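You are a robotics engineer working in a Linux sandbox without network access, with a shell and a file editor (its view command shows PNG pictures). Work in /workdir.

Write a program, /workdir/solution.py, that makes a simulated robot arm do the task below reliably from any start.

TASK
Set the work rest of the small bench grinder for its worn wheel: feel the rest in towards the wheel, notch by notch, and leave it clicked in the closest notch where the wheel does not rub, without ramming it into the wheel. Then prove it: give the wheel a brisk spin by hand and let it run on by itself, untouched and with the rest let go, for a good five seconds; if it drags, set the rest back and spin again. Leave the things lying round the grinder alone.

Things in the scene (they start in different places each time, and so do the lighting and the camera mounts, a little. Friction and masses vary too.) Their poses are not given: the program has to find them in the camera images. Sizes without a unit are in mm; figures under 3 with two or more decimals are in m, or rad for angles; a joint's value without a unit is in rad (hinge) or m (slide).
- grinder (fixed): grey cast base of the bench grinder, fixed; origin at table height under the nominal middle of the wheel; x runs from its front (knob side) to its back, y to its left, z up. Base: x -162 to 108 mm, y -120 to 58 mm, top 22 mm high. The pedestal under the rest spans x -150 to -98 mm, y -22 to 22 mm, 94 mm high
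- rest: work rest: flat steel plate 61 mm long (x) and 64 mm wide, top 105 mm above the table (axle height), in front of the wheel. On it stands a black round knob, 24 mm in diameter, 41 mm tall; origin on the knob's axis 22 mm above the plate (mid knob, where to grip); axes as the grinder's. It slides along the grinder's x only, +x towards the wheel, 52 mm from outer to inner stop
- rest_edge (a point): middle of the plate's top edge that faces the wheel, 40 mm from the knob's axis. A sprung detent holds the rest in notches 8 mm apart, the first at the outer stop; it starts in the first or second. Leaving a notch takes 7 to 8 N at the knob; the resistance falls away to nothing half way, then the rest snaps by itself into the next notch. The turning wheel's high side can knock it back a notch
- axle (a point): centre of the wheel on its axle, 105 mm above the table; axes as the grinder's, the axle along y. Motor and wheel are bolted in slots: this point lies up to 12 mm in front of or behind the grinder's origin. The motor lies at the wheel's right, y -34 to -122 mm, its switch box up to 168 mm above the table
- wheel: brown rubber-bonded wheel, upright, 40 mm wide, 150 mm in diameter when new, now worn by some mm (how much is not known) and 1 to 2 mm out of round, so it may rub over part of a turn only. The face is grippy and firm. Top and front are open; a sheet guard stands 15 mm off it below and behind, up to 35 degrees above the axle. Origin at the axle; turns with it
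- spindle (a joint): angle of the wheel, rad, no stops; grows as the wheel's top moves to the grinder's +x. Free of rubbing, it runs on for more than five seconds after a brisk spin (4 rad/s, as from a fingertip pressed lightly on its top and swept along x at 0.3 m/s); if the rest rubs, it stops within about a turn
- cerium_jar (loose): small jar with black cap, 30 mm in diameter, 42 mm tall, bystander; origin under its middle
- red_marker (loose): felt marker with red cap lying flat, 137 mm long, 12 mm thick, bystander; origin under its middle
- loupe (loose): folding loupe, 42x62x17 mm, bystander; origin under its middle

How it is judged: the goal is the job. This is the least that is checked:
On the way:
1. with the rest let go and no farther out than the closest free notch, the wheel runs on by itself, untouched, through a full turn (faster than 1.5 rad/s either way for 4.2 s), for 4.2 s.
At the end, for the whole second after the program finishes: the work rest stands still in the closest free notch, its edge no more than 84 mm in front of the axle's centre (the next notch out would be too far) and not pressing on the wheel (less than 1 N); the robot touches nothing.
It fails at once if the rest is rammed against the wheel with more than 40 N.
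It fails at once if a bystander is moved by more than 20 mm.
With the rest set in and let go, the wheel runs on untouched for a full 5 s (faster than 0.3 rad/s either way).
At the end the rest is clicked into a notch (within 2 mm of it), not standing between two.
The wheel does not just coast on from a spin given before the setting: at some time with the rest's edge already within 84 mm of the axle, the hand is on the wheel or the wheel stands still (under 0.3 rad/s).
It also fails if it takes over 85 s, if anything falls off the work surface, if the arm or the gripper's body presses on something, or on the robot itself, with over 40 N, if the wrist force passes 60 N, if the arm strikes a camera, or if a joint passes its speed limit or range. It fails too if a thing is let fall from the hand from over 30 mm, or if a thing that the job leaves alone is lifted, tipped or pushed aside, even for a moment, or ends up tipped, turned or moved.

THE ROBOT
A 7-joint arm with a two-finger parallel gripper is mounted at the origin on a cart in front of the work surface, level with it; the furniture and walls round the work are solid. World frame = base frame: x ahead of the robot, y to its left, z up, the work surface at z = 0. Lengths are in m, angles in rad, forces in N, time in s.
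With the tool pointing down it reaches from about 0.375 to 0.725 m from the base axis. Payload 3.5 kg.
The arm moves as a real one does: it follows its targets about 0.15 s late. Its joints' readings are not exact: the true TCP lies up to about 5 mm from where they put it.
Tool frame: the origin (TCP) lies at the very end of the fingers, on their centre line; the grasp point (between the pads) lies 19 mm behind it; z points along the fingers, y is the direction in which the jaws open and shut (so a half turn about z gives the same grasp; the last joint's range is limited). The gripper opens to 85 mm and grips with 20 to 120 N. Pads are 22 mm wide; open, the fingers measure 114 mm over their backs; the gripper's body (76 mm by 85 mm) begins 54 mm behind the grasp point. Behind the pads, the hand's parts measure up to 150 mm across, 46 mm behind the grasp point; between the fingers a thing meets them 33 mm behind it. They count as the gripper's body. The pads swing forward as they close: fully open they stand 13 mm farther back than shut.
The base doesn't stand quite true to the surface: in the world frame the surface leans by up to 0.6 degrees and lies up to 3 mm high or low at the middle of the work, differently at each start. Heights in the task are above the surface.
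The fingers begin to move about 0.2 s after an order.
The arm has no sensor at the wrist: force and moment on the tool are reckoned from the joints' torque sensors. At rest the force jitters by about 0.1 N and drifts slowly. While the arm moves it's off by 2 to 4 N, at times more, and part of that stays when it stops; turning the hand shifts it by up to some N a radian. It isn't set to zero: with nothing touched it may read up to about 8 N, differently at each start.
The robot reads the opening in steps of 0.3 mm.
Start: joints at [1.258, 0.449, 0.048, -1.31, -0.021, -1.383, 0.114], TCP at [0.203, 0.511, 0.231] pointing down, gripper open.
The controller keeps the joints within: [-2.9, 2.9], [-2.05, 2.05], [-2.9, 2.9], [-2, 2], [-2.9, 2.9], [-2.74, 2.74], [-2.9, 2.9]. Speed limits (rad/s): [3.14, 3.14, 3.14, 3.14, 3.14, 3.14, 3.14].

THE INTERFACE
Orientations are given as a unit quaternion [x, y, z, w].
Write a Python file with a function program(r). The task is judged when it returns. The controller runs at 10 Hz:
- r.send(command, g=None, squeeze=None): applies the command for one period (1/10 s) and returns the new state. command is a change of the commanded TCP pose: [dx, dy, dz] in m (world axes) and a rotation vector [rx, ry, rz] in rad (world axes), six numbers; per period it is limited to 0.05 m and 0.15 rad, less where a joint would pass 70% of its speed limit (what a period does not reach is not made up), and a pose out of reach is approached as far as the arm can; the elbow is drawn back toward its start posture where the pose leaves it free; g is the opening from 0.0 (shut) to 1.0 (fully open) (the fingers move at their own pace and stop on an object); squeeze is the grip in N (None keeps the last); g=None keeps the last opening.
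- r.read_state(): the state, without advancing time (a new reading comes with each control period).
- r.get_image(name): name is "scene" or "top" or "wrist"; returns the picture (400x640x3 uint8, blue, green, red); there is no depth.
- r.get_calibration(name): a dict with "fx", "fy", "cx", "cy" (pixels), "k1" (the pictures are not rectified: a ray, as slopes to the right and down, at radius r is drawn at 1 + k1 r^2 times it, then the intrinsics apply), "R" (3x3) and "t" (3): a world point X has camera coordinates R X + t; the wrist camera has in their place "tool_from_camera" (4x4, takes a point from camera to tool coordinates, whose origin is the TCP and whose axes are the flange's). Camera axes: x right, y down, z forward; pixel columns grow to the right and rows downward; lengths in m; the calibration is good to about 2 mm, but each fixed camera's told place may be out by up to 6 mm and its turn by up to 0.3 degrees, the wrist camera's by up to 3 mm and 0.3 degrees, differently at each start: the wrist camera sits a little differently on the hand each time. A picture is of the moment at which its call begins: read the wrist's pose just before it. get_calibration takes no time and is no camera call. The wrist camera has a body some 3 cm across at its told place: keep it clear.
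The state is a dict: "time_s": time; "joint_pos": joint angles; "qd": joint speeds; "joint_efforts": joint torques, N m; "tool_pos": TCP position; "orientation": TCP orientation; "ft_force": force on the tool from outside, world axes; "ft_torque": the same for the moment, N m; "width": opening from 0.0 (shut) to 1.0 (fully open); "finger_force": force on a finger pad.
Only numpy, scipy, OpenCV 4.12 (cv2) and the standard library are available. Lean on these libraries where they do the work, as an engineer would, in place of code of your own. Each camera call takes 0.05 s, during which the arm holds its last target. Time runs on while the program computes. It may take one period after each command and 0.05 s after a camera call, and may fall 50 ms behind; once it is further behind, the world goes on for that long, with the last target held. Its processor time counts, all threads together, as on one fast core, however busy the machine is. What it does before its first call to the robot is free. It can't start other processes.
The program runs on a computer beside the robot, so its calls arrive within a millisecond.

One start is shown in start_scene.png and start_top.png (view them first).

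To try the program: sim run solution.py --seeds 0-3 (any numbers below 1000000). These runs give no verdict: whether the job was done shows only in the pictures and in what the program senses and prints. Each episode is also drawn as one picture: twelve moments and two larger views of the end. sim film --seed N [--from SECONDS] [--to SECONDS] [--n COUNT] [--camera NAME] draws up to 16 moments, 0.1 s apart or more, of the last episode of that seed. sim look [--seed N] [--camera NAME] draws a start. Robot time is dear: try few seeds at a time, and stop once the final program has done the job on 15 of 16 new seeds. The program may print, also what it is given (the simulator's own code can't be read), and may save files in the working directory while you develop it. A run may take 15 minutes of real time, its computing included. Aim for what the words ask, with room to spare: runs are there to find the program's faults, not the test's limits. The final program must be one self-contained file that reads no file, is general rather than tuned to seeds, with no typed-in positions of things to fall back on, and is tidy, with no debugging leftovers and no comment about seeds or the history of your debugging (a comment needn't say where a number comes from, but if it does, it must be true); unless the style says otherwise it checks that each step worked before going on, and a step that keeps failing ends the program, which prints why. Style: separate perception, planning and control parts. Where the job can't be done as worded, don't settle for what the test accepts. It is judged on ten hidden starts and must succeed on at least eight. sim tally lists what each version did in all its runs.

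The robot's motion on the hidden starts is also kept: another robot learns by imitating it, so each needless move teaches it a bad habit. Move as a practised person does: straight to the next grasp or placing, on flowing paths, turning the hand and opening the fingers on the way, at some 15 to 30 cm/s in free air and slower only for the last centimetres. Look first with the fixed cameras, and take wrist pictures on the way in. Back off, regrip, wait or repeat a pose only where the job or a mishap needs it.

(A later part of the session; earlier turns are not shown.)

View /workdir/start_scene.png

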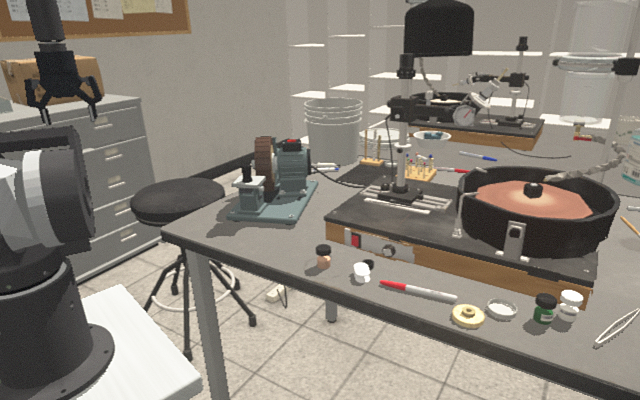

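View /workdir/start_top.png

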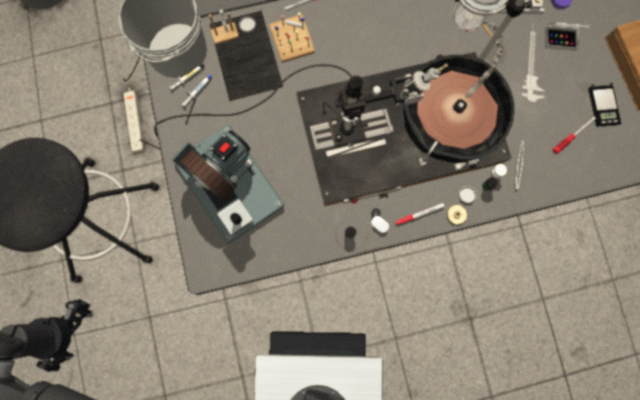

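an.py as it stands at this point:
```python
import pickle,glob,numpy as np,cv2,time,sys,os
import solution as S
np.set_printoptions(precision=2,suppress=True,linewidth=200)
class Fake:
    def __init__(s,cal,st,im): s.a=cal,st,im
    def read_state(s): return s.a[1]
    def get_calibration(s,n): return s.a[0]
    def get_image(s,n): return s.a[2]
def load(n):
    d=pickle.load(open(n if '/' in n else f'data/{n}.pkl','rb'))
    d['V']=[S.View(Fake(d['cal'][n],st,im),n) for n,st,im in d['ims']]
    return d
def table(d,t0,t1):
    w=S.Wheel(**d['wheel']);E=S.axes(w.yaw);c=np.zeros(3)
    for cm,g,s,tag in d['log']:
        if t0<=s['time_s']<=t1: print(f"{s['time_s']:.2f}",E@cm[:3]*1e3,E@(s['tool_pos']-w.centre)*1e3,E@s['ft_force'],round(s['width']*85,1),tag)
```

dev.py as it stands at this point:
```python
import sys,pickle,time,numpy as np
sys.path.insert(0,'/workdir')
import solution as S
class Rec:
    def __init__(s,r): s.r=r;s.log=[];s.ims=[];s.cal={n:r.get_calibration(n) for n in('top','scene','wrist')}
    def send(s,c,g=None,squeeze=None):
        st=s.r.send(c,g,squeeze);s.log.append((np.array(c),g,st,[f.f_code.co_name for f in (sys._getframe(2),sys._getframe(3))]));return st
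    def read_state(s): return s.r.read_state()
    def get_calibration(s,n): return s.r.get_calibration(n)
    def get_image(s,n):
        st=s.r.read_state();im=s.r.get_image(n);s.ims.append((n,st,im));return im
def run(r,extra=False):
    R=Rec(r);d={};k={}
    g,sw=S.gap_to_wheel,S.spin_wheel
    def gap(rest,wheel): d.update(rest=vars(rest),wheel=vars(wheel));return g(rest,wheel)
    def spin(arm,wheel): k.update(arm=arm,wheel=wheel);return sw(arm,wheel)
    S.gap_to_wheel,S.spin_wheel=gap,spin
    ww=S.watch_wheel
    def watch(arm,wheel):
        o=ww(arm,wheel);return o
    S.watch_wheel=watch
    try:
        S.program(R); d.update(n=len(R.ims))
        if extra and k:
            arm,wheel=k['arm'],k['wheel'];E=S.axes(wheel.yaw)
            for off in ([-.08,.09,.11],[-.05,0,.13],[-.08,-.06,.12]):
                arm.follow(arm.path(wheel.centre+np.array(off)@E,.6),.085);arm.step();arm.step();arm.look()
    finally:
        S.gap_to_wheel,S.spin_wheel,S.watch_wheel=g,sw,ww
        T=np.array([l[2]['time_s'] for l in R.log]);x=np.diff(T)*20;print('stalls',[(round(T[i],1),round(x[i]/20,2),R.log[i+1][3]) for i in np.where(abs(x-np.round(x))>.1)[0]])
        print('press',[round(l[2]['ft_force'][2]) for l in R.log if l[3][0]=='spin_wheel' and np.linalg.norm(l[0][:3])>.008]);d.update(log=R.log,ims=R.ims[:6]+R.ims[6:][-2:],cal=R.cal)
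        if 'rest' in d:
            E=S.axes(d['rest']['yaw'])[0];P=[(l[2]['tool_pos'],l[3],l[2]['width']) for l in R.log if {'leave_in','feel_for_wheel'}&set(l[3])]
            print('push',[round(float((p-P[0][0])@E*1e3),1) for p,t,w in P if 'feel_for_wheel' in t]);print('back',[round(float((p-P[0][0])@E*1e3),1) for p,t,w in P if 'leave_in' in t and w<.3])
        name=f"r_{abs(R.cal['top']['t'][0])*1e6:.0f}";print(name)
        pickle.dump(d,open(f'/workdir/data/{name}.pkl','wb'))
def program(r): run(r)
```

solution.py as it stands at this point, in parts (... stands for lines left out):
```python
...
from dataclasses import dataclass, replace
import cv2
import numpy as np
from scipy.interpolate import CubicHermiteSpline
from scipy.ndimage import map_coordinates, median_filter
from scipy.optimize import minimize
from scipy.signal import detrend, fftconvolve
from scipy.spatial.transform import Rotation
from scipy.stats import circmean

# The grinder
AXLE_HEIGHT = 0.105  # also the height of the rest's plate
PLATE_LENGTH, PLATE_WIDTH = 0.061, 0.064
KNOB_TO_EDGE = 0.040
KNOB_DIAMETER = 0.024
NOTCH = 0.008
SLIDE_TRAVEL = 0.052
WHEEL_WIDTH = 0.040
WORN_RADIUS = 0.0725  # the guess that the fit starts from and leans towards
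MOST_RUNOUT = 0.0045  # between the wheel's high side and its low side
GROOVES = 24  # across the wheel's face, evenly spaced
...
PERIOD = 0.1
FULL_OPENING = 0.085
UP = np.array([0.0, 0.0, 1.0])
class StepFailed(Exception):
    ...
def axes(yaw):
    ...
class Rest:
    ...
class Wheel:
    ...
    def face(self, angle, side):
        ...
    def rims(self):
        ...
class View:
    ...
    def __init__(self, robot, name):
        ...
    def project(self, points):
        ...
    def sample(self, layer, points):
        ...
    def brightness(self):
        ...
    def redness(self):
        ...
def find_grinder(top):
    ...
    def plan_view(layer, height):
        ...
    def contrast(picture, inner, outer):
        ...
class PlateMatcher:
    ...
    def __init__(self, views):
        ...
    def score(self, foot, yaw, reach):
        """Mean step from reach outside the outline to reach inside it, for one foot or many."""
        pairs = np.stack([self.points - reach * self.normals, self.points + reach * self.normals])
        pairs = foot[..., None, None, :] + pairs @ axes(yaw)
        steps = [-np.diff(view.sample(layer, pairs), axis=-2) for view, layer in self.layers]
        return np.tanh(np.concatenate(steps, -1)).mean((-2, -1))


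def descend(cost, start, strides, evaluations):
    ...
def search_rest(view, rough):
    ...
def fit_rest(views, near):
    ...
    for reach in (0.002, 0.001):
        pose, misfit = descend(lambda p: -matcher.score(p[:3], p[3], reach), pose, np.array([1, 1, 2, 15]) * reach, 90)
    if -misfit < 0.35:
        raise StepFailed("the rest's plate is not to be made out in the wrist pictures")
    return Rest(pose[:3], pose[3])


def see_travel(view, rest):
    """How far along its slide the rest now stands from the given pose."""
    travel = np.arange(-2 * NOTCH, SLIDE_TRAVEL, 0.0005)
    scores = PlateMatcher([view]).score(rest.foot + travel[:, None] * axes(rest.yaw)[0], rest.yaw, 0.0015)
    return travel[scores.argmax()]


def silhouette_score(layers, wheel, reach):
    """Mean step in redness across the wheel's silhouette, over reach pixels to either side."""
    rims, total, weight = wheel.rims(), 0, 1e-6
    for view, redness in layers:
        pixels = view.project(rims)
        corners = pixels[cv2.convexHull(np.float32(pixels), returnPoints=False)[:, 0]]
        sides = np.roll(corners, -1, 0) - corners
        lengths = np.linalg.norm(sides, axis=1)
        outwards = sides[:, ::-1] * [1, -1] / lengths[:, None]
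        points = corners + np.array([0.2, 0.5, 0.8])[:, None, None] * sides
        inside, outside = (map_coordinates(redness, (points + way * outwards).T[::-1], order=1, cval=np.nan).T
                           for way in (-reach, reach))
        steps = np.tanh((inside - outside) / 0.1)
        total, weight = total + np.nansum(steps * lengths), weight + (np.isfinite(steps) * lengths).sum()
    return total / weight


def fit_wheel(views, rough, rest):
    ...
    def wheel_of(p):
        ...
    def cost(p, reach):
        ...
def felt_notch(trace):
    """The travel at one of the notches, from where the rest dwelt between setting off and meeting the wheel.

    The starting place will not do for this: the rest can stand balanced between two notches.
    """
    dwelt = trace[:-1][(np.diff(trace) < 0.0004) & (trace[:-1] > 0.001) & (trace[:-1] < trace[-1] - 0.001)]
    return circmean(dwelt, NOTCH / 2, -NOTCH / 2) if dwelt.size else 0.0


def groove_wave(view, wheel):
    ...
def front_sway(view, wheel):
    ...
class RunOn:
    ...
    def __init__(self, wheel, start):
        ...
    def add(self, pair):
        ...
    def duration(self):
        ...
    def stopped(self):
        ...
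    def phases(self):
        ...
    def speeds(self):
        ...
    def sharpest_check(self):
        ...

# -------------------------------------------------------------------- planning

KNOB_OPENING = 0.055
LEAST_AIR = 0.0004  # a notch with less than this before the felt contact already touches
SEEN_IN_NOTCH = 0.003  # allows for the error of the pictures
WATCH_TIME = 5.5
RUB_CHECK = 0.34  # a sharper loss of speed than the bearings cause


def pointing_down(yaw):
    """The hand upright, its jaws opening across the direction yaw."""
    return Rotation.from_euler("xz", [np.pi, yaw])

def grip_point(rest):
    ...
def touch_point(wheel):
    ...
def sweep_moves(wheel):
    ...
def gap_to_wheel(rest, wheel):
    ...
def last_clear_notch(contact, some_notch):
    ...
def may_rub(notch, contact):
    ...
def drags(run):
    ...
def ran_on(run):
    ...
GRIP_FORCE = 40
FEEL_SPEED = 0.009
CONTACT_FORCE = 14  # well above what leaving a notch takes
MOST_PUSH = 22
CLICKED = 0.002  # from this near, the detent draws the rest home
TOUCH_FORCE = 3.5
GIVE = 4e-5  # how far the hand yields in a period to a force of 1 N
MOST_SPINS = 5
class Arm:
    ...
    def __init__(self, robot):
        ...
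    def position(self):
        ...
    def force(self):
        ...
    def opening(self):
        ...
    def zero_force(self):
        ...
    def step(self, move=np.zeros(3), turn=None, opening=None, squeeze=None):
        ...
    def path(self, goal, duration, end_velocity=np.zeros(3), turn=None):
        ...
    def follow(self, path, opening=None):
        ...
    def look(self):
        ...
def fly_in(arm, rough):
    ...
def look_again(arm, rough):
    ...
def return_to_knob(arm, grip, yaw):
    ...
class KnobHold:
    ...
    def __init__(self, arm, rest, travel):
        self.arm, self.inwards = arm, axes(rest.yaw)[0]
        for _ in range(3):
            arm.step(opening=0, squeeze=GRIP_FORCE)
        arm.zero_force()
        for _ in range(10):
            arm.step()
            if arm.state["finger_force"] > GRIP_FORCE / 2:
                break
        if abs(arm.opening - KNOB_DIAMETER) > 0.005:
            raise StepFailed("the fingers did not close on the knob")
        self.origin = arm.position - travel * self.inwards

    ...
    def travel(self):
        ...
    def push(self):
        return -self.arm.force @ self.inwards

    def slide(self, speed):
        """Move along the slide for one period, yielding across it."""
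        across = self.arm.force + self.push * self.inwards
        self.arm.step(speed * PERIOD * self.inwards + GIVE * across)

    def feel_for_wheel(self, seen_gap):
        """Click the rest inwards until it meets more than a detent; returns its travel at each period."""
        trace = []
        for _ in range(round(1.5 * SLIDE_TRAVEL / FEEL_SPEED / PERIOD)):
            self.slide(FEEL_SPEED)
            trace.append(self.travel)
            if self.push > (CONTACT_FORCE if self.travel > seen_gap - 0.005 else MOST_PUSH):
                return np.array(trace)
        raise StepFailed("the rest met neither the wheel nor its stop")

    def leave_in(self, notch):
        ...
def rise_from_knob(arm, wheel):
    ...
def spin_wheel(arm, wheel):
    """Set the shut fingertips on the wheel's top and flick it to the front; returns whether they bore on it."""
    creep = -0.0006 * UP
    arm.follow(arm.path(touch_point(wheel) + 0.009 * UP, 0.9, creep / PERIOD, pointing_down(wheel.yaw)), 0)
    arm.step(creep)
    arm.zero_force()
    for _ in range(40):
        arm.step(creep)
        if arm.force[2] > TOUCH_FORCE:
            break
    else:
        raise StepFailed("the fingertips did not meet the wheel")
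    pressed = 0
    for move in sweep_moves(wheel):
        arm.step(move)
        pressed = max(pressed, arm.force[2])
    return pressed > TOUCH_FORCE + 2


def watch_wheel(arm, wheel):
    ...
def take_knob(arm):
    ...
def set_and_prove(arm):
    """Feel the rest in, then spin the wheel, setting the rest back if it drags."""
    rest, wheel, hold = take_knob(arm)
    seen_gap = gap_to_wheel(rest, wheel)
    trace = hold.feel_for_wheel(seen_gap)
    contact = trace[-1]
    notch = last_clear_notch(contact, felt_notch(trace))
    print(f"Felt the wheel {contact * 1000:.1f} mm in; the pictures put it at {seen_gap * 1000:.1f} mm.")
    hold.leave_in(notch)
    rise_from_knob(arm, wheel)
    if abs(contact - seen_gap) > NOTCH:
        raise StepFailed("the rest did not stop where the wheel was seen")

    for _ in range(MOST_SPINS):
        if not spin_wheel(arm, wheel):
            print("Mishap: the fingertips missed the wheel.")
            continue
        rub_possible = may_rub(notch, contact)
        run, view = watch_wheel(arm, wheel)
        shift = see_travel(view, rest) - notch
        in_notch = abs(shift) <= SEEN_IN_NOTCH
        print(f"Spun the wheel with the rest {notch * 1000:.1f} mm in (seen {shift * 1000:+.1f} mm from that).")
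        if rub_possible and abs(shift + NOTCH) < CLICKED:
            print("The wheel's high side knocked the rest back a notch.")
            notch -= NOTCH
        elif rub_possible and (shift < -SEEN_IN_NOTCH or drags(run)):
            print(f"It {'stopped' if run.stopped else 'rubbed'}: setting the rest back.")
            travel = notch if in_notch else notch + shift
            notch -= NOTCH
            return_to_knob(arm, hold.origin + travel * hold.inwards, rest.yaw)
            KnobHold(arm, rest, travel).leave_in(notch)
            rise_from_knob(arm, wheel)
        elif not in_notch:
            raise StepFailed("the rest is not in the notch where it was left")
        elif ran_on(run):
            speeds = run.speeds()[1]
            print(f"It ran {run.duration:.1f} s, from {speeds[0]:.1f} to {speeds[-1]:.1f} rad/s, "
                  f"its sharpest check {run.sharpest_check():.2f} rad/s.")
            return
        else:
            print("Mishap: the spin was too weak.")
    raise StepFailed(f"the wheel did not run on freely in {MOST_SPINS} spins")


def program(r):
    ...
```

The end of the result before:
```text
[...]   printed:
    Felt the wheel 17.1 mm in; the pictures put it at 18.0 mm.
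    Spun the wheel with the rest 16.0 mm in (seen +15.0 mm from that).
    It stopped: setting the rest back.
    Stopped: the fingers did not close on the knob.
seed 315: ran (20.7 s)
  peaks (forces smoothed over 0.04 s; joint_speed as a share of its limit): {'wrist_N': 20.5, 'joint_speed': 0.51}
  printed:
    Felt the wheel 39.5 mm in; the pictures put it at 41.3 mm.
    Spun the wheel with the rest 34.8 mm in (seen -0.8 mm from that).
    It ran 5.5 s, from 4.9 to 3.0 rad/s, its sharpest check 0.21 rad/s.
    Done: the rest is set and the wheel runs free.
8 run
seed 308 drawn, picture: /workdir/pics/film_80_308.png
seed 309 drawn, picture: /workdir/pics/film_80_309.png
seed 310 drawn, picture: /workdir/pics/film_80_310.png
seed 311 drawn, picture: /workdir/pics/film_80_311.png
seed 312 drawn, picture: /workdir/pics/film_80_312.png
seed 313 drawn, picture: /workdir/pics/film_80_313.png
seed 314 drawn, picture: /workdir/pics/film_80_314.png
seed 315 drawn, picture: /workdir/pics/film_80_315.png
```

```bash
cd /workdir; rm data/r_*; sed -i 's/ims=R.ims\[:6\]+R.ims\[6:\]\[-2:\]/ims=R.ims[:66]/' dev.py; sim run dev.py --seeds 309,314 | grep -v drawn;  python3 -c "
from an import *
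ims=[]
for f in glob.glob('data/r_*'):
  d=load(f);rest=S.Rest(**d['rest']);E=S.axes(rest.yaw);v=d['V'][-1];w=S.Wheel(**d['wheel'])
  for c,g,s,t in d['log']:
      if t[0]=='__init__': print(round(s['time_s'],2),E@(s['tool_pos']-rest.foot)*1e3,E@s['ft_force'],round(s['width']*85,1))
  im=cv2.resize(v.image,None,fx=4,fy=4,interpolation=cv2.INTER_CUBIC);tr=S.see_travel(v,rest)
  T=np.arange(0,.04,.001);print(f,tr,S.PlateMatcher([v]).score(rest.foot+T[:,None]*E[0],rest.yaw,.0015))
  for u in v.project(rest.foot+tr*E[0]+S.PlateMatcher([v]).points@E): cv2.circle(im,tuple(np.round(u*4+1.5).astype(int)),2,(0,0,255),-1)
  ims.append(im[300:1200,800:1600])
  if len(d['V'])>40:
    run=S.RunOn(w,d['V'][4].time-.1)
    for i in range(4,len(d['V'])-1,2): run.add(d['V'][i:i+2])
    s=run.speeds()[1];print(s[:-2]-s[2:],np.array(run.sways)[:,0]*1e3)
cv2.imwrite('a.png',np.hstack(ims))"
```

View /workdir/a.png

View /workdir/pics/film_80_314.png

```text
seed 309: ran (18.0 s)
  peaks (forces smoothed over 0.04 s; joint_speed as a share of its limit): {'wrist_N': 22.65, 'joint_speed': 0.35}
  printed:
    Felt the wheel 17.8 mm in; the pictures put it at 16.7 mm.
    Spun the wheel with the rest 14.2 mm in (seen -1.7 mm from that).
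    It ran 5.7 s, from 5.3 to 3.3 rad/s, its sharpest check 0.30 rad/s.
    Done: the rest is set and the wheel runs free.
    stalls []
    press [15, 18, 14, -5, -3]
    push [0.0, 0.3, 0.5, 0.9, 1.6, 2.8, 6.0, 6.2, 6.3, 7.0, 8.3, 10.3, 13.2, 14.1, 14.3, 14.5, 15.2, 16.2, 17.2, 17.6, 17.7, 17.7, 17.8]
    back [17.8, 17.8, 17.6, 17.6, 17.5, 17.0, 14.1, 14.2, 14.1, 14.1]
    r_23698
seed 314: ran (15.8 s)
  peaks (forces smoothed over 0.04 s; joint_speed as a share of its limit): {'wrist_N': 21.11, 'joint_speed': 0.46}
  printed:
    Felt the wheel 17.1 mm in; the pictures put it at 18.0 mm.
    Spun the wheel with the rest 16.0 mm in (seen +15.0 mm from that).
    It stopped: setting the rest back.
    Stopped: the fingers did not close on the knob.
    stalls []
    press [19, 22, 19, -1, 1]
    push [0.0, -0.0, -0.0, 0.1, 0.2, 0.4, 1.7, 3.2, 5.1, 8.0, 8.2, 8.7, 10.1, 11.7, 13.3, 16.1, 16.0, 16.0, 16.0, 16.1, 16.2, 16.3, 17.0, 17.1]
    back [17.1, 17.1, 17.1, 17.0, 16.9, 16.8, 16.2, 16.1]
    r_27331
2 run
3.6 [ 1.61 -3.36 15.68] [-0.82  2.89 -4.2 ] 55.0
3.7 [ 1.65 -3.26 14.59] [-0.25  3.18 -3.2 ] 55.0
3.8 [ 1.52 -3.27 13.89] [-0.5   2.79 -3.1 ] 41.7
3.9 [ 1.34 -3.22 13.32] [-0.62  4.34  0.41] 26.8
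4.0 [ 0.08 -1.16 13.55] [-2.81  8.54  3.91] 21.8
data/r_23698.pkl 0.012500000000000025 [0.29 0.28 0.28 0.28 0.29 0.29 0.28 0.29 0.3  0.32 0.37 0.44 0.5  0.5  0.46 0.39 0.32 0.29 0.29 0.29 0.29 0.31 0.33 0.32 0.3  0.29 0.3  0.3  0.28 0.24 0.23 0.22 0.22 0.21 0.22 0.22 0.2  0.18 0.16
 0.16]
[0.1  0.16 0.08 0.08 0.16 0.18 0.3  0.22 0.11 0.12 0.05 0.17 0.24 0.2  0.16 0.16 0.1  0.15 0.14 0.12 0.2  0.19 0.1  0.14 0.23 0.15] [-2.02 -0.92  0.12  0.48 -0.39 -1.52 -2.15 -1.77 -0.59 -0.02  1.04  0.22 -0.45 -0.94 -1.73 -1.94 -1.07  0.23  0.8   0.99  0.48 -0.48 -1.01 -1.27 -2.23 -1.13 -0.18  0.11  0.83]
3.6 [ 1.44 -0.52 17.83] [ 0.66 -1.03  2.83] 55.0
3.7 [ 1.56 -0.42 16.81] [ 1.22 -1.86  2.87] 55.0
3.8 [ 1.48 -0.37 16.12] [ 1.69 -1.75  2.47] 41.7
3.9 [ 1.35 -0.38 15.56] [ 1.29 -1.18  2.47] 26.8
4.0 [ 1.3  -0.99 15.66] [ 0.36 -2.23  4.85] 21.5
14.1 [33.74 -0.82 19.04] [-0.37 -0.07  1.69] 55.0
14.2 [33.72 -1.43 18.45] [-0.21 -0.78  1.75] 55.0
14.3 [33.69 -1.97 18.38] [ 0.08 -0.64  1.31] 41.7
14.4 [33.68 -2.11 18.28] [-0.1  -0.76  1.8 ] 26.8
14.5 [33.5  -1.2  18.36] [ 0.45 -2.2   5.07] 14.6
data/r_27331.pkl 0.03100000000000004 [0.11 0.12 0.1  0.08 0.08 0.11 0.13 0.13 0.16 0.19 0.2  0.2  0.21 0.25 0.25 0.26 0.3  0.3  0.23 0.13 0.09 0.13 0.2  0.22 0.22 0.24 0.27 0.27 0.25 0.27 0.31 0.33 0.31 0.29 0.3  0.31 0.27 0.24 0.22
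 0.22]
```

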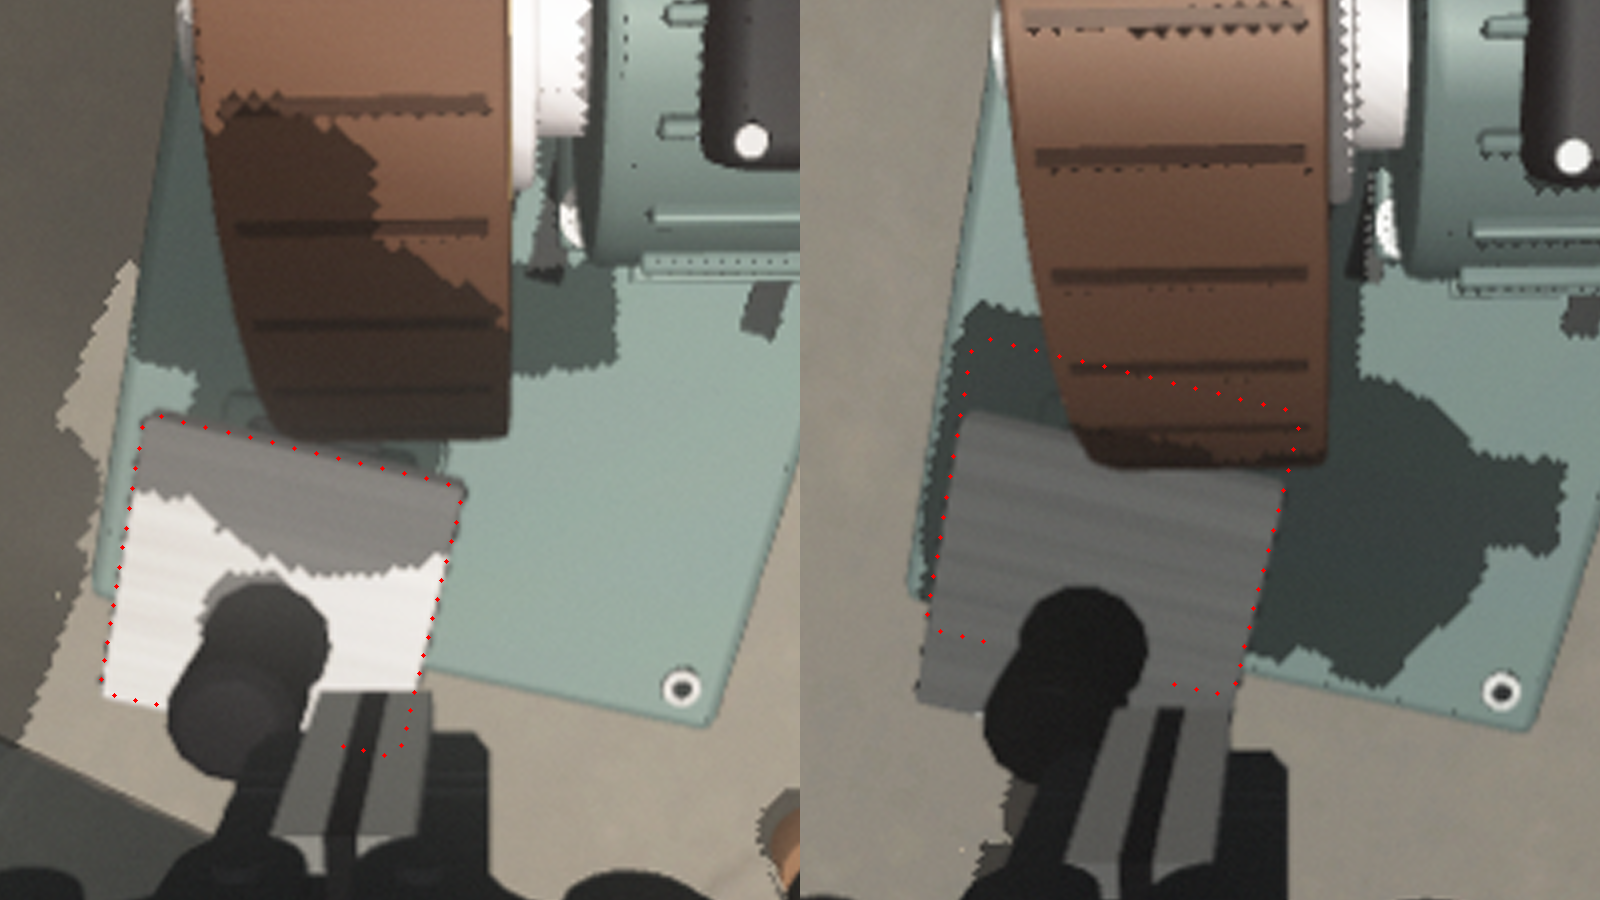

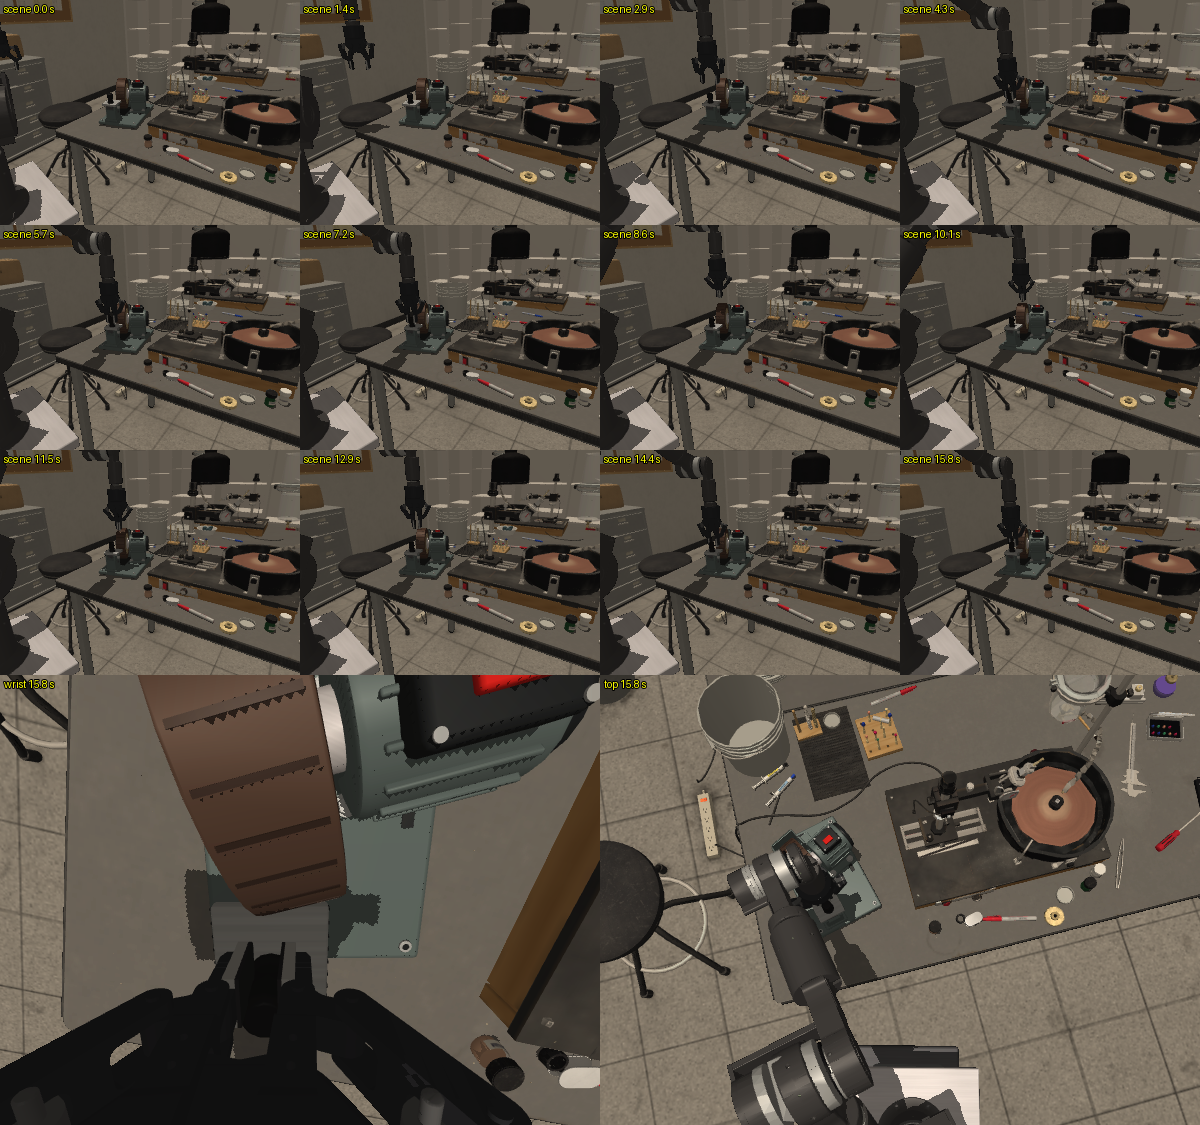

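```bash
cd /workdir; python3 - <<'E'
s=open('solution.py').read()
def rep(a,b):
    global s
    assert s.count(a)==1,a
    s=s.replace(a,b)
a=s.index("def see_travel"); b=s.index("def silhouette_score")
s=s[:a]+'''def see_shift(view, rest, notch):
    """How far inwards of a notch the rest stands, by the front of the black knob's foot against the plate.

    The plate's own edge will not do here: the wheel hides much of it.
    """
    shifts = np.arange(-1.5 * NOTCH, 0.75 * NOTCH, 0.00025)
    angle = np.linspace(-1, 1, 21)
    ring = np.c_[np.cos(angle), np.sin(angle), 0 * angle]
    radii = KNOB_DIAMETER / 2 + np.array([-0.001, 0.001])
    local = radii[:, None, None] * ring + (notch + shifts)[:, None, None, None] * [1, 0, 0]
    shade = view.sample(view.brightness(), rest.foot + local @ axes(rest.yaw))
    return shifts[np.diff(shade, axis=1).mean((1, 2)).argmax()]


'''+s[b:]
rep("see_travel(view, rest) - notch","see_shift(view, rest, notch)")
rep("travel = notch if in_notch else notch + shift","travel = notch + shift if knocked else notch")
rep("in_notch = abs(shift) <= SEEN_IN_NOTCH","knocked = shift < -SEEN_IN_NOTCH")
rep("(shift < -SEEN_IN_NOTCH or drags(run))","(knocked or drags(run))")
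rep("elif not in_notch:","elif abs(shift) > SEEN_IN_NOTCH:")
rep("        self.origin = arm.position - travel * self.inwards\n","")
rep("""        arm.zero_force()
        for _ in range(10):""","""        arm.zero_force()
        self.origin = arm.position - travel * self.inwards
        for _ in range(10):""")
rep('''    dwelt = trace[:-1][(np.diff(trace) < 0.0004) & (trace[:-1] > 0.001) & (trace[:-1] < trace[-1] - 0.001)]
''','''    slow = trace[:-1][np.diff(trace) < 0.0004]
    dwelt = slow[(slow > trace[0] + 0.001) & (slow < trace[-1] - 0.001)]
''')
rep("RUB_CHECK = 0.34","RUB_CHECK = 0.38")
rep("if rub_possible and abs(shift + NOTCH) < CLICKED","if rub_possible and abs(shift + NOTCH) < CLICKED")
rep("for one foot or many","for one pose or many")
open('solution.py','w').write(s)
E
awk 'length>120' solution.py; python3 -c "
from an import *
for f in glob.glob('data/r_*')+glob.glob('old/r_*'):
  d=load(f);rest=S.Rest(**d['rest']);E=S.axes(rest.yaw)
  if len(d['V'])<10: continue
  L=[l for l in d['log'] if 'feel_for_wheel' in l[3]];p0=[l for l in d['log'] if l[3][0]=='__init__'][2][2]['tool_pos']
  t=np.array([(l[2]['tool_pos']-p0)@E[0] for l in L]);n=S.last_clear_notch(t[-1],S.felt_notch(t))
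  print(f,np.array([n,t[-1]])*1e3,np.array([S.see_shift(v,rest,n) for v in (d['V'][10],d['V'][14],d['V'][-1])])*1e3)
"
```

```text
data/r_23698.pkl [12.74 16.34] [-0.75 -0.75 -0.75]
Traceback (most recent call last):
  File "<string>", line 8, in <module>
    print(f,np.array([n,t[-1]])*1e3,np.array([S.see_shift(v,rest,n) for v in (d['V'][10],d['V'][14],d['V'][-1])])*1e3)
                                                                                         ~~~~~~^^^^
IndexError: list index out of range
```

```bash
cd /workdir; python3 -c "
from an import *
for f in glob.glob('data/r_*')+glob.glob('old/r_*'):
  d=load(f);rest=S.Rest(**d['rest']);E=S.axes(rest.yaw)
  if len(d['V'])<10: continue
  L=[l for l in d['log'] if 'feel_for_wheel' in l[3]];p0=[l for l in d['log'] if l[3][0]=='__init__'][2][2]['tool_pos']
  t=np.array([(l[2]['tool_pos']-p0)@E[0] for l in L]);n=S.last_clear_notch(t[-1],S.felt_notch(t))
  print(f,np.array([n,t[-1]])*1e3,np.array([S.see_shift(v,rest,n) for v in (d['V'][10],d['V'][-1])])*1e3)
"
```

```text
data/r_23698.pkl [12.74 16.34] [-0.75 -0.75]
data/r_27331.pkl [15.84 16.88] [-1.25 -1.25]
old/r_15164.pkl [16.07 17.69] [-0.25 -8.  ]
old/r_58735.pkl [20.66 25.06] [ 2.75 -6.  ]
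old/r_29374.pkl [15.93 23.12] [-1.25 -1.5 ]
old/r_51311.pkl [32.04 35.09] [-1.25 -9.5 ]
old/r_223.pkl [31.94 35.38] [-1.25 -1.25]
old/r_6391.pkl [32.12 39.85] [-1. -1.]
old/r_17383.pkl [31.84 34.95] [-0.5  -8.75]
old/r_5605.pkl [15.95 20.78] [-1.5 -1.5]
old/r_16274.pkl [23.91 24.55] [-1.5 -9.5]
old/r_67045.pkl [39.72 41.68] [-1. -1.]
old/r_1436.pkl [35.98 41.17] [ 3.5 -1. ]
```

```bash
cd /workdir; sed -i 's/^KNOB_DIAMETER = 0.024/KNOB_DIAMETER = 0.024\nKNOB_FOOT_RADIUS = 0.011  # as it appears in the wrist pictures/; s|radii = KNOB_DIAMETER / 2 +|radii = KNOB_FOOT_RADIUS +|' solution.py; sim run solution.py --seeds 309,314 | grep -v drawn | tee t.txt; if [ $(grep -c Done t.txt) = 2 ]; then sim run solution.py --seeds 400-407 | grep -v drawn; sim run solution.py --seeds 408-415; fi
```

```text
seed 309: ran (18.0 s)
  peaks (forces smoothed over 0.04 s; joint_speed as a share of its limit): {'wrist_N': 22.65, 'joint_speed': 0.35}
  printed:
    Felt the wheel 16.3 mm in; the pictures put it at 16.7 mm.
    Spun the wheel with the rest 12.7 mm in (seen +0.3 mm from that).
    It ran 5.7 s, from 5.3 to 3.3 rad/s, its sharpest check 0.30 rad/s.
    Done: the rest is set and the wheel runs free.
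seed 314: ran (27.3 s)
  peaks (forces smoothed over 0.04 s; joint_speed as a share of its limit): {'wrist_N': 21.11, 'joint_speed': 0.46}
  printed:
    Felt the wheel 16.9 mm in; the pictures put it at 18.0 mm.
    Spun the wheel with the rest 15.8 mm in (seen +0.0 mm from that).
    It stopped: setting the rest back.
    Spun the wheel with the rest 7.8 mm in (seen +0.0 mm from that).
    It ran 5.5 s, from 5.2 to 3.1 rad/s, its sharpest check 0.22 rad/s.
    Done: the rest is set and the wheel runs free.
2 run
seed 400: ran (19.0 s)
  peaks (forces smoothed over 0.04 s; joint_speed as a share of its limit): {'wrist_N': 19.13, 'joint_speed': 0.39}
  printed:
    Felt the wheel 22.2 mm in; the pictures put it at 23.1 mm.
    Spun the wheel with the rest 16.0 mm in (seen +0.5 mm from that).
    It ran 5.7 s, from 5.1 to 3.0 rad/s, its sharpest check 0.23 rad/s.
    Done: the rest is set and the wheel runs free.
seed 401: ran (20.1 s)
  peaks (forces smoothed over 0.04 s; joint_speed as a share of its limit): {'wrist_N': 21.49, 'joint_speed': 0.41}
  printed:
    Felt the wheel 33.9 mm in; the pictures put it at 35.0 mm.
    Spun the wheel with the rest 31.9 mm in (seen -1.2 mm from that).
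    It ran 5.5 s, from 5.5 to 3.5 rad/s, its sharpest check 0.20 rad/s.
    Done: the rest is set and the wheel runs free.
seed 402: ran (20.0 s)
  peaks (forces smoothed over 0.04 s; joint_speed as a share of its limit): {'wrist_N': 18.79, 'joint_speed': 0.44}
  printed:
    Felt the wheel 36.1 mm in; the pictures put it at 36.8 mm.
    Spun the wheel with the rest 35.1 mm in (seen +0.3 mm from that).
    It ran 5.5 s, from 4.8 to 2.9 rad/s, its sharpest check 0.20 rad/s.
    Done: the rest is set and the wheel runs free.
seed 403: ran (20.6 s)
  peaks (forces smoothed over 0.04 s; joint_speed as a share of its limit): {'wrist_N': 26.04, 'joint_speed': 0.4}
  printed:
    Felt the wheel 36.2 mm in; the pictures put it at 37.4 mm.
    Spun the wheel with the rest 32.2 mm in (seen +0.0 mm from that).
    It ran 5.5 s, from 5.6 to 3.5 rad/s, its sharpest check 0.21 rad/s.
    Done: the rest is set and the wheel runs free.
seed 404: ran (19.7 s)
  peaks (forces smoothed over 0.04 s; joint_speed as a share of its limit): {'wrist_N': 19.93, 'joint_speed': 0.39}
  printed:
    Felt the wheel 30.4 mm in; the pictures put it at 32.0 mm.
    Spun the wheel with the rest 23.9 mm in (seen +0.5 mm from that).
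    It ran 5.5 s, from 5.0 to 3.0 rad/s, its sharpest check 0.23 rad/s.
    Done: the rest is set and the wheel runs free.
seed 405: ran (20.5 s)
  peaks (forces smoothed over 0.04 s; joint_speed as a share of its limit): {'wrist_N': 20.98, 'joint_speed': 0.4}
  printed:
    Felt the wheel 36.8 mm in; the pictures put it at 38.6 mm.
    Spun the wheel with the rest 31.9 mm in (seen +0.3 mm from that).
    It ran 5.5 s, from 5.1 to 3.0 rad/s, its sharpest check 0.28 rad/s.
    Done: the rest is set and the wheel runs free.
seed 406: ran (21.2 s)
  peaks (forces smoothed over 0.04 s; joint_speed as a share of its limit): {'wrist_N': 27.25, 'joint_speed': 0.37}
  printed:
    Felt the wheel 38.3 mm in; the pictures put it at 38.3 mm.
    Spun the wheel with the rest 32.0 mm in (seen +0.8 mm from that).
    It ran 5.5 s, from 5.8 to 3.6 rad/s, its sharpest check 0.24 rad/s.
    Done: the rest is set and the wheel runs free.
seed 407: ran (19.9 s)
  peaks (forces smoothed over 0.04 s; joint_speed as a share of its limit): {'wrist_N': 22.03, 'joint_speed': 0.36}
  printed:
    Felt the wheel 22.9 mm in; the pictures put it at 24.4 mm.
    Spun the wheel with the rest 15.8 mm in (seen -0.5 mm from that).
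    It ran 5.5 s, from 5.8 to 3.6 rad/s, its sharpest check 0.21 rad/s.
    Done: the rest is set and the wheel runs free.
8 run
seed 408: ran (18.9 s)
  peaks (forces smoothed over 0.04 s; joint_speed as a share of its limit): {'wrist_N': 20.49, 'joint_speed': 0.41}
  printed:
    Felt the wheel 19.9 mm in; the pictures put it at 20.4 mm.
    Spun the wheel with the rest 13.0 mm in (seen -0.2 mm from that).
    It ran 5.5 s, from 4.9 to 2.9 rad/s, its sharpest check 0.19 rad/s.
    Done: the rest is set and the wheel runs free.
seed 409: ran (18.0 s)
  peaks (forces smoothed over 0.04 s; joint_speed as a share of its limit): {'wrist_N': 20.95, 'joint_speed': 0.35}
  printed:
    Felt the wheel 18.0 mm in; the pictures put it at 18.9 mm.
    Spun the wheel with the rest 15.9 mm in (seen -0.2 mm from that).
    It ran 5.5 s, from 5.0 to 2.5 rad/s, its sharpest check 0.37 rad/s.
    Done: the rest is set and the wheel runs free.
seed 410: ran (18.7 s)
  peaks (forces smoothed over 0.04 s; joint_speed as a share of its limit): {'wrist_N': 20.07, 'joint_speed': 0.44}
  printed:
    Felt the wheel 22.5 mm in; the pictures put it at 23.9 mm.
    Spun the wheel with the rest 16.0 mm in (seen +0.0 mm from that).
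    It ran 5.5 s, from 4.9 to 2.9 rad/s, its sharpest check 0.22 rad/s.
    Done: the rest is set and the wheel runs free.
seed 411: ran (21.0 s)
  peaks (forces smoothed over 0.04 s; joint_speed as a share of its limit): {'wrist_N': 20.12, 'joint_speed': 0.41}
  printed:
    Felt the wheel 35.9 mm in; the pictures put it at 36.4 mm.
    Spun the wheel with the rest 31.9 mm in (seen +0.5 mm from that).
    It ran 5.7 s, from 5.0 to 2.9 rad/s, its sharpest check 0.21 rad/s.
    Done: the rest is set and the wheel runs free.
seed 412: ran (20.4 s)
  peaks (forces smoothed over 0.04 s; joint_speed as a share of its limit): {'wrist_N': 22.95, 'joint_speed': 0.46}
  printed:
    Felt the wheel 28.6 mm in; the pictures put it at 29.7 mm.
    Spun the wheel with the rest 23.9 mm in (seen +0.0 mm from that).
    It ran 5.5 s, from 5.9 to 3.7 rad/s, its sharpest check 0.23 rad/s.
    Done: the rest is set and the wheel runs free.
seed 413: ran (20.0 s)
  peaks (forces smoothed over 0.04 s; joint_speed as a share of its limit): {'wrist_N': 18.5, 'joint_speed': 0.4}
  printed:
    Felt the wheel 35.5 mm in; the pictures put it at 36.3 mm.
    Spun the wheel with the rest 32.0 mm in (seen +0.3 mm from that).
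    It ran 5.7 s, from 4.8 to 2.8 rad/s, its sharpest check 0.21 rad/s.
    Done: the rest is set and the wheel runs free.
seed 414: ran (19.1 s)
  peaks (forces smoothed over 0.04 s; joint_speed as a share of its limit): {'wrist_N': 21.35, 'joint_speed': 0.41}
  printed:
    Felt the wheel 23.2 mm in; the pictures put it at 24.5 mm.
    Spun the wheel with the rest 15.9 mm in (seen +0.3 mm from that).
    It ran 5.5 s, from 4.5 to 2.7 rad/s, its sharpest check 0.19 rad/s.
    Done: the rest is set and the wheel runs free.
seed 415: ran (26.6 s)
  peaks (forces smoothed over 0.04 s; joint_speed as a share of its limit): {'wrist_N': 19.52, 'joint_speed': 0.48}
  printed:
    Felt the wheel 32.7 mm in; the pictures put it at 34.0 mm.
    Spun the wheel with the rest 31.9 mm in (seen +0.0 mm from that).
    It stopped: setting the rest back.
    Spun the wheel with the rest 23.9 mm in (seen +0.3 mm from that).
    It ran 5.5 s, from 5.2 to 3.2 rad/s, its sharpest check 0.19 rad/s.
    Done: the rest is set and the wheel runs free.
seed 408 drawn, picture: /workdir/pics/film_100_408.png
seed 409 drawn, picture: /workdir/pics/film_100_409.png
seed 410 drawn, picture: /workdir/pics/film_100_410.png
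seed 411 drawn, picture: /workdir/pics/film_100_411.png
seed 412 drawn, picture: /workdir/pics/film_100_412.png
seed 413 drawn, picture: /workdir/pics/film_100_413.png
seed 414 drawn, picture: /workdir/pics/film_100_414.png
seed 415 drawn, picture: /workdir/pics/film_100_415.png
8 run
```

View /workdir/pics/film_100_415.png

```bash
cd /workdir; sim tally | tail -12; python3 - <<'E'
import ast,re
s=open('solution.py').read();t=ast.parse(s)
names=[n.name for n in ast.walk(t) if isinstance(n,(ast.FunctionDef,ast.ClassDef))]+re.findall(r'^([A-Z_]+) =',s,re.M)+[a.asname or a.name for n in t.body if isinstance(n,(ast.Import,ast.ImportFrom)) for a in n.names]
print('unused',[n for n in names if len(re.findall(r'\b'+n+r'\b',s))<2], len(s.splitlines()))
E
grep -n -i 'seed\|open(\|pickle' solution.py; rm -rf data old __pycache__ probe*.py lib?.py an*.py dev*.py t1.py ortho.py v_a.py a.png b.png t.txt last.txt; ls; sed -n '/^def set_and_prove/,$p' solution.py
```

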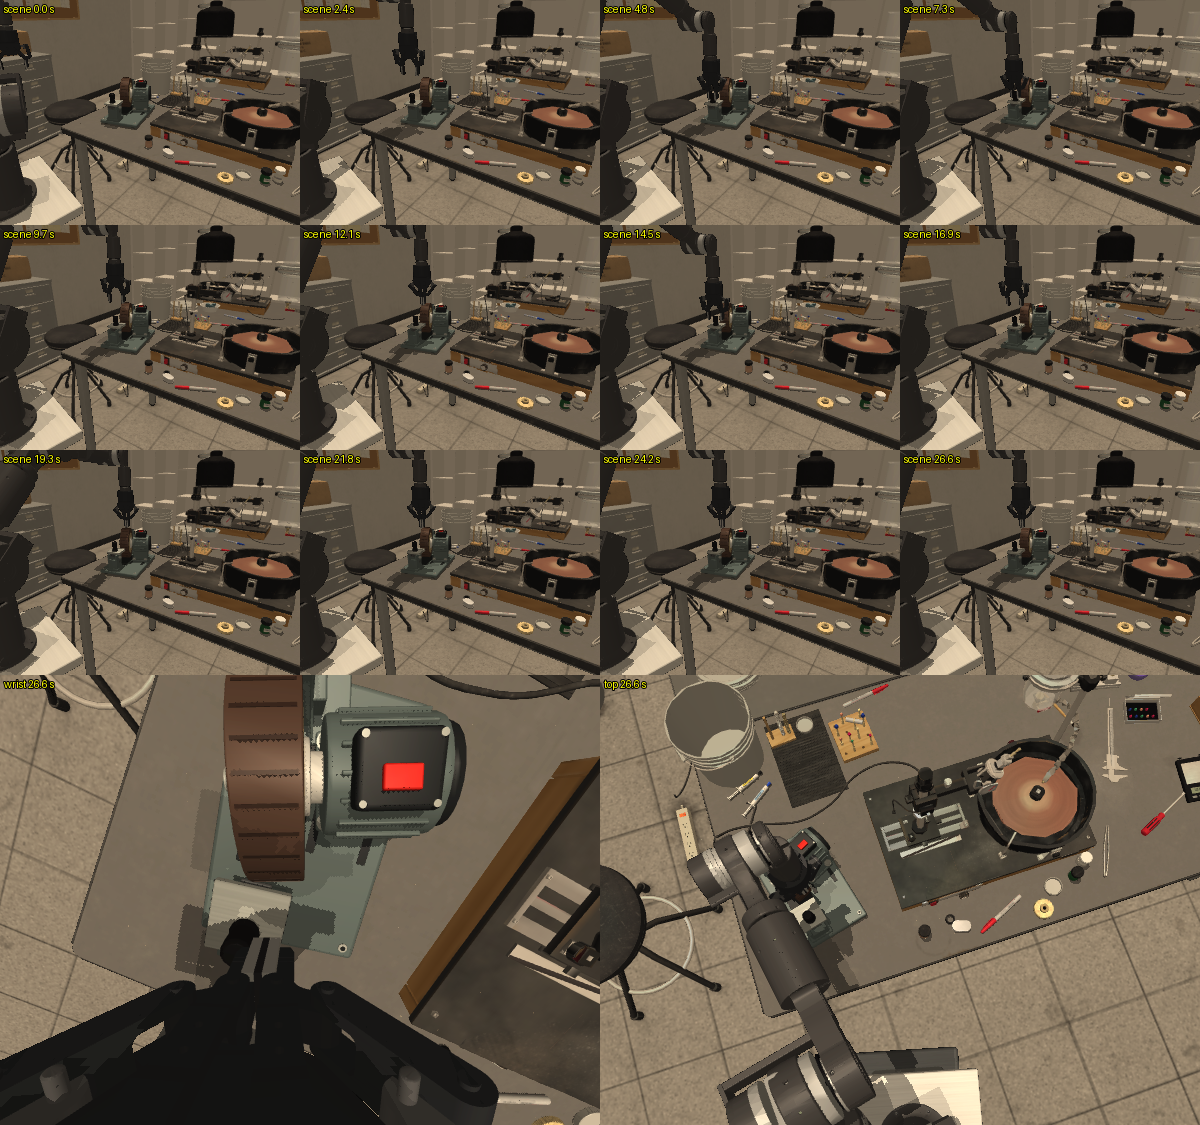

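```text
version 7, dev_miss.py: 1 runs, on seeds 11; peak wrist force 20 N, highest fall 0 mm, largest shift of a thing to be left alone 0 mm
version 8, dev.py: 6 runs, on seeds 5-6,8,11; peak wrist force 26 N, highest fall 0 mm, largest shift of a thing to be left alone 0 mm
version 9, solution.py: 8 runs, on seeds 100-107; peak wrist force 27 N, highest fall 0 mm, largest shift of a thing to be left alone 0 mm
version 10, dev.py: 4 runs, on seeds 100,102-103,106; peak wrist force 28 N, highest fall 0 mm, largest shift of a thing to be left alone 0 mm
version 11, dev.py: 3 runs, on seeds 100,102-103; peak wrist force 21 N, highest fall 0 mm, largest shift of a thing to be left alone 0 mm
version 12, dev_norub.py: 3 runs, on seeds 100,103-104; peak wrist force 21 N, highest fall 0 mm, largest shift of a thing to be left alone 0 mm
version 13, solution.py: 16 runs, on seeds 200-215; peak wrist force 25 N, highest fall 0 mm, largest shift of a thing to be left alone 0 mm
version 14, dev.py: 1 runs, on seeds 205; peak wrist force 22 N, highest fall 0 mm, largest shift of a thing to be left alone 0 mm
version 15, dev.py: 4 runs, on seeds 102,205,212,215; peak wrist force 22 N, highest fall 0 mm, largest shift of a thing to be left alone 0 mm
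version 16, solution.py: 16 runs, on seeds 300-315; peak wrist force 25 N, highest fall 0 mm, largest shift of a thing to be left alone 0 mm
version 17, dev.py: 2 runs, on seeds 309,314; peak wrist force 23 N, highest fall 0 mm, largest shift of a thing to be left alone 0 mm
version 18, solution.py as it stands: 18 runs, on seeds 309,314,400-415; peak wrist force 27 N, highest fall 0 mm, largest shift of a thing to be left alone 0 mm
unused ['program'] 633
pics
solution.py
start_scene.png
start_top.png
def set_and_prove(arm):
    """Feel the rest in, then spin the wheel, setting the rest back if it drags."""
    rest, wheel, hold = take_knob(arm)
    seen_gap = gap_to_wheel(rest, wheel)
    trace = hold.feel_for_wheel(seen_gap)
    contact = trace[-1]
    notch = last_clear_notch(contact, felt_notch(trace))
    print(f"Felt the wheel {contact * 1000:.1f} mm in; the pictures put it at {seen_gap * 1000:.1f} mm.")
    hold.leave_in(notch)
    rise_from_knob(arm, wheel)
    if abs(contact - seen_gap) > NOTCH:
        raise StepFailed("the rest did not stop where the wheel was seen")

    for _ in range(MOST_SPINS):
        if not spin_wheel(arm, wheel):
            print("Mishap: the fingertips missed the wheel.")
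            continue
        rub_possible = may_rub(notch, contact)
        run, view = watch_wheel(arm, wheel)
        shift = see_shift(view, rest, notch)
        knocked = shift < -SEEN_IN_NOTCH
        print(f"Spun the wheel with the rest {notch * 1000:.1f} mm in (seen {shift * 1000:+.1f} mm from that).")
        if rub_possible and abs(shift + NOTCH) < CLICKED:
            print("The wheel's high side knocked the rest back a notch.")
            notch -= NOTCH
        elif rub_possible and (knocked or drags(run)):
            print(f"It {'stopped' if run.stopped else 'rubbed'}: setting the rest back.")
            travel = notch + shift if knocked else notch
            notch -= NOTCH
            return_to_knob(arm, hold.origin + travel * hold.inwards, rest.yaw)
            KnobHold(arm, rest, travel).leave_in(notch)
            rise_from_knob(arm, wheel)
        elif abs(shift) > SEEN_IN_NOTCH:
            raise StepFailed("the rest is not in the notch where it was left")
        elif ran_on(run):
            speeds = run.speeds()[1]
            print(f"It ran {run.duration:.1f} s, from {speeds[0]:.1f} to {speeds[-1]:.1f} rad/s, "
                  f"its sharpest check {run.sharpest_check():.2f} rad/s.")
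            return
        else:
            print("Mishap: the spin was too weak.")
    raise StepFailed(f"the wheel did not run on freely in {MOST_SPINS} spins")


def program(r):
    cv2.setNumThreads(1)
    try:
        set_and_prove(Arm(r))
        print("Done: the rest is set and the wheel runs free.")
    except StepFailed as reason:
        print(f"Stopped: {reason}.")
```

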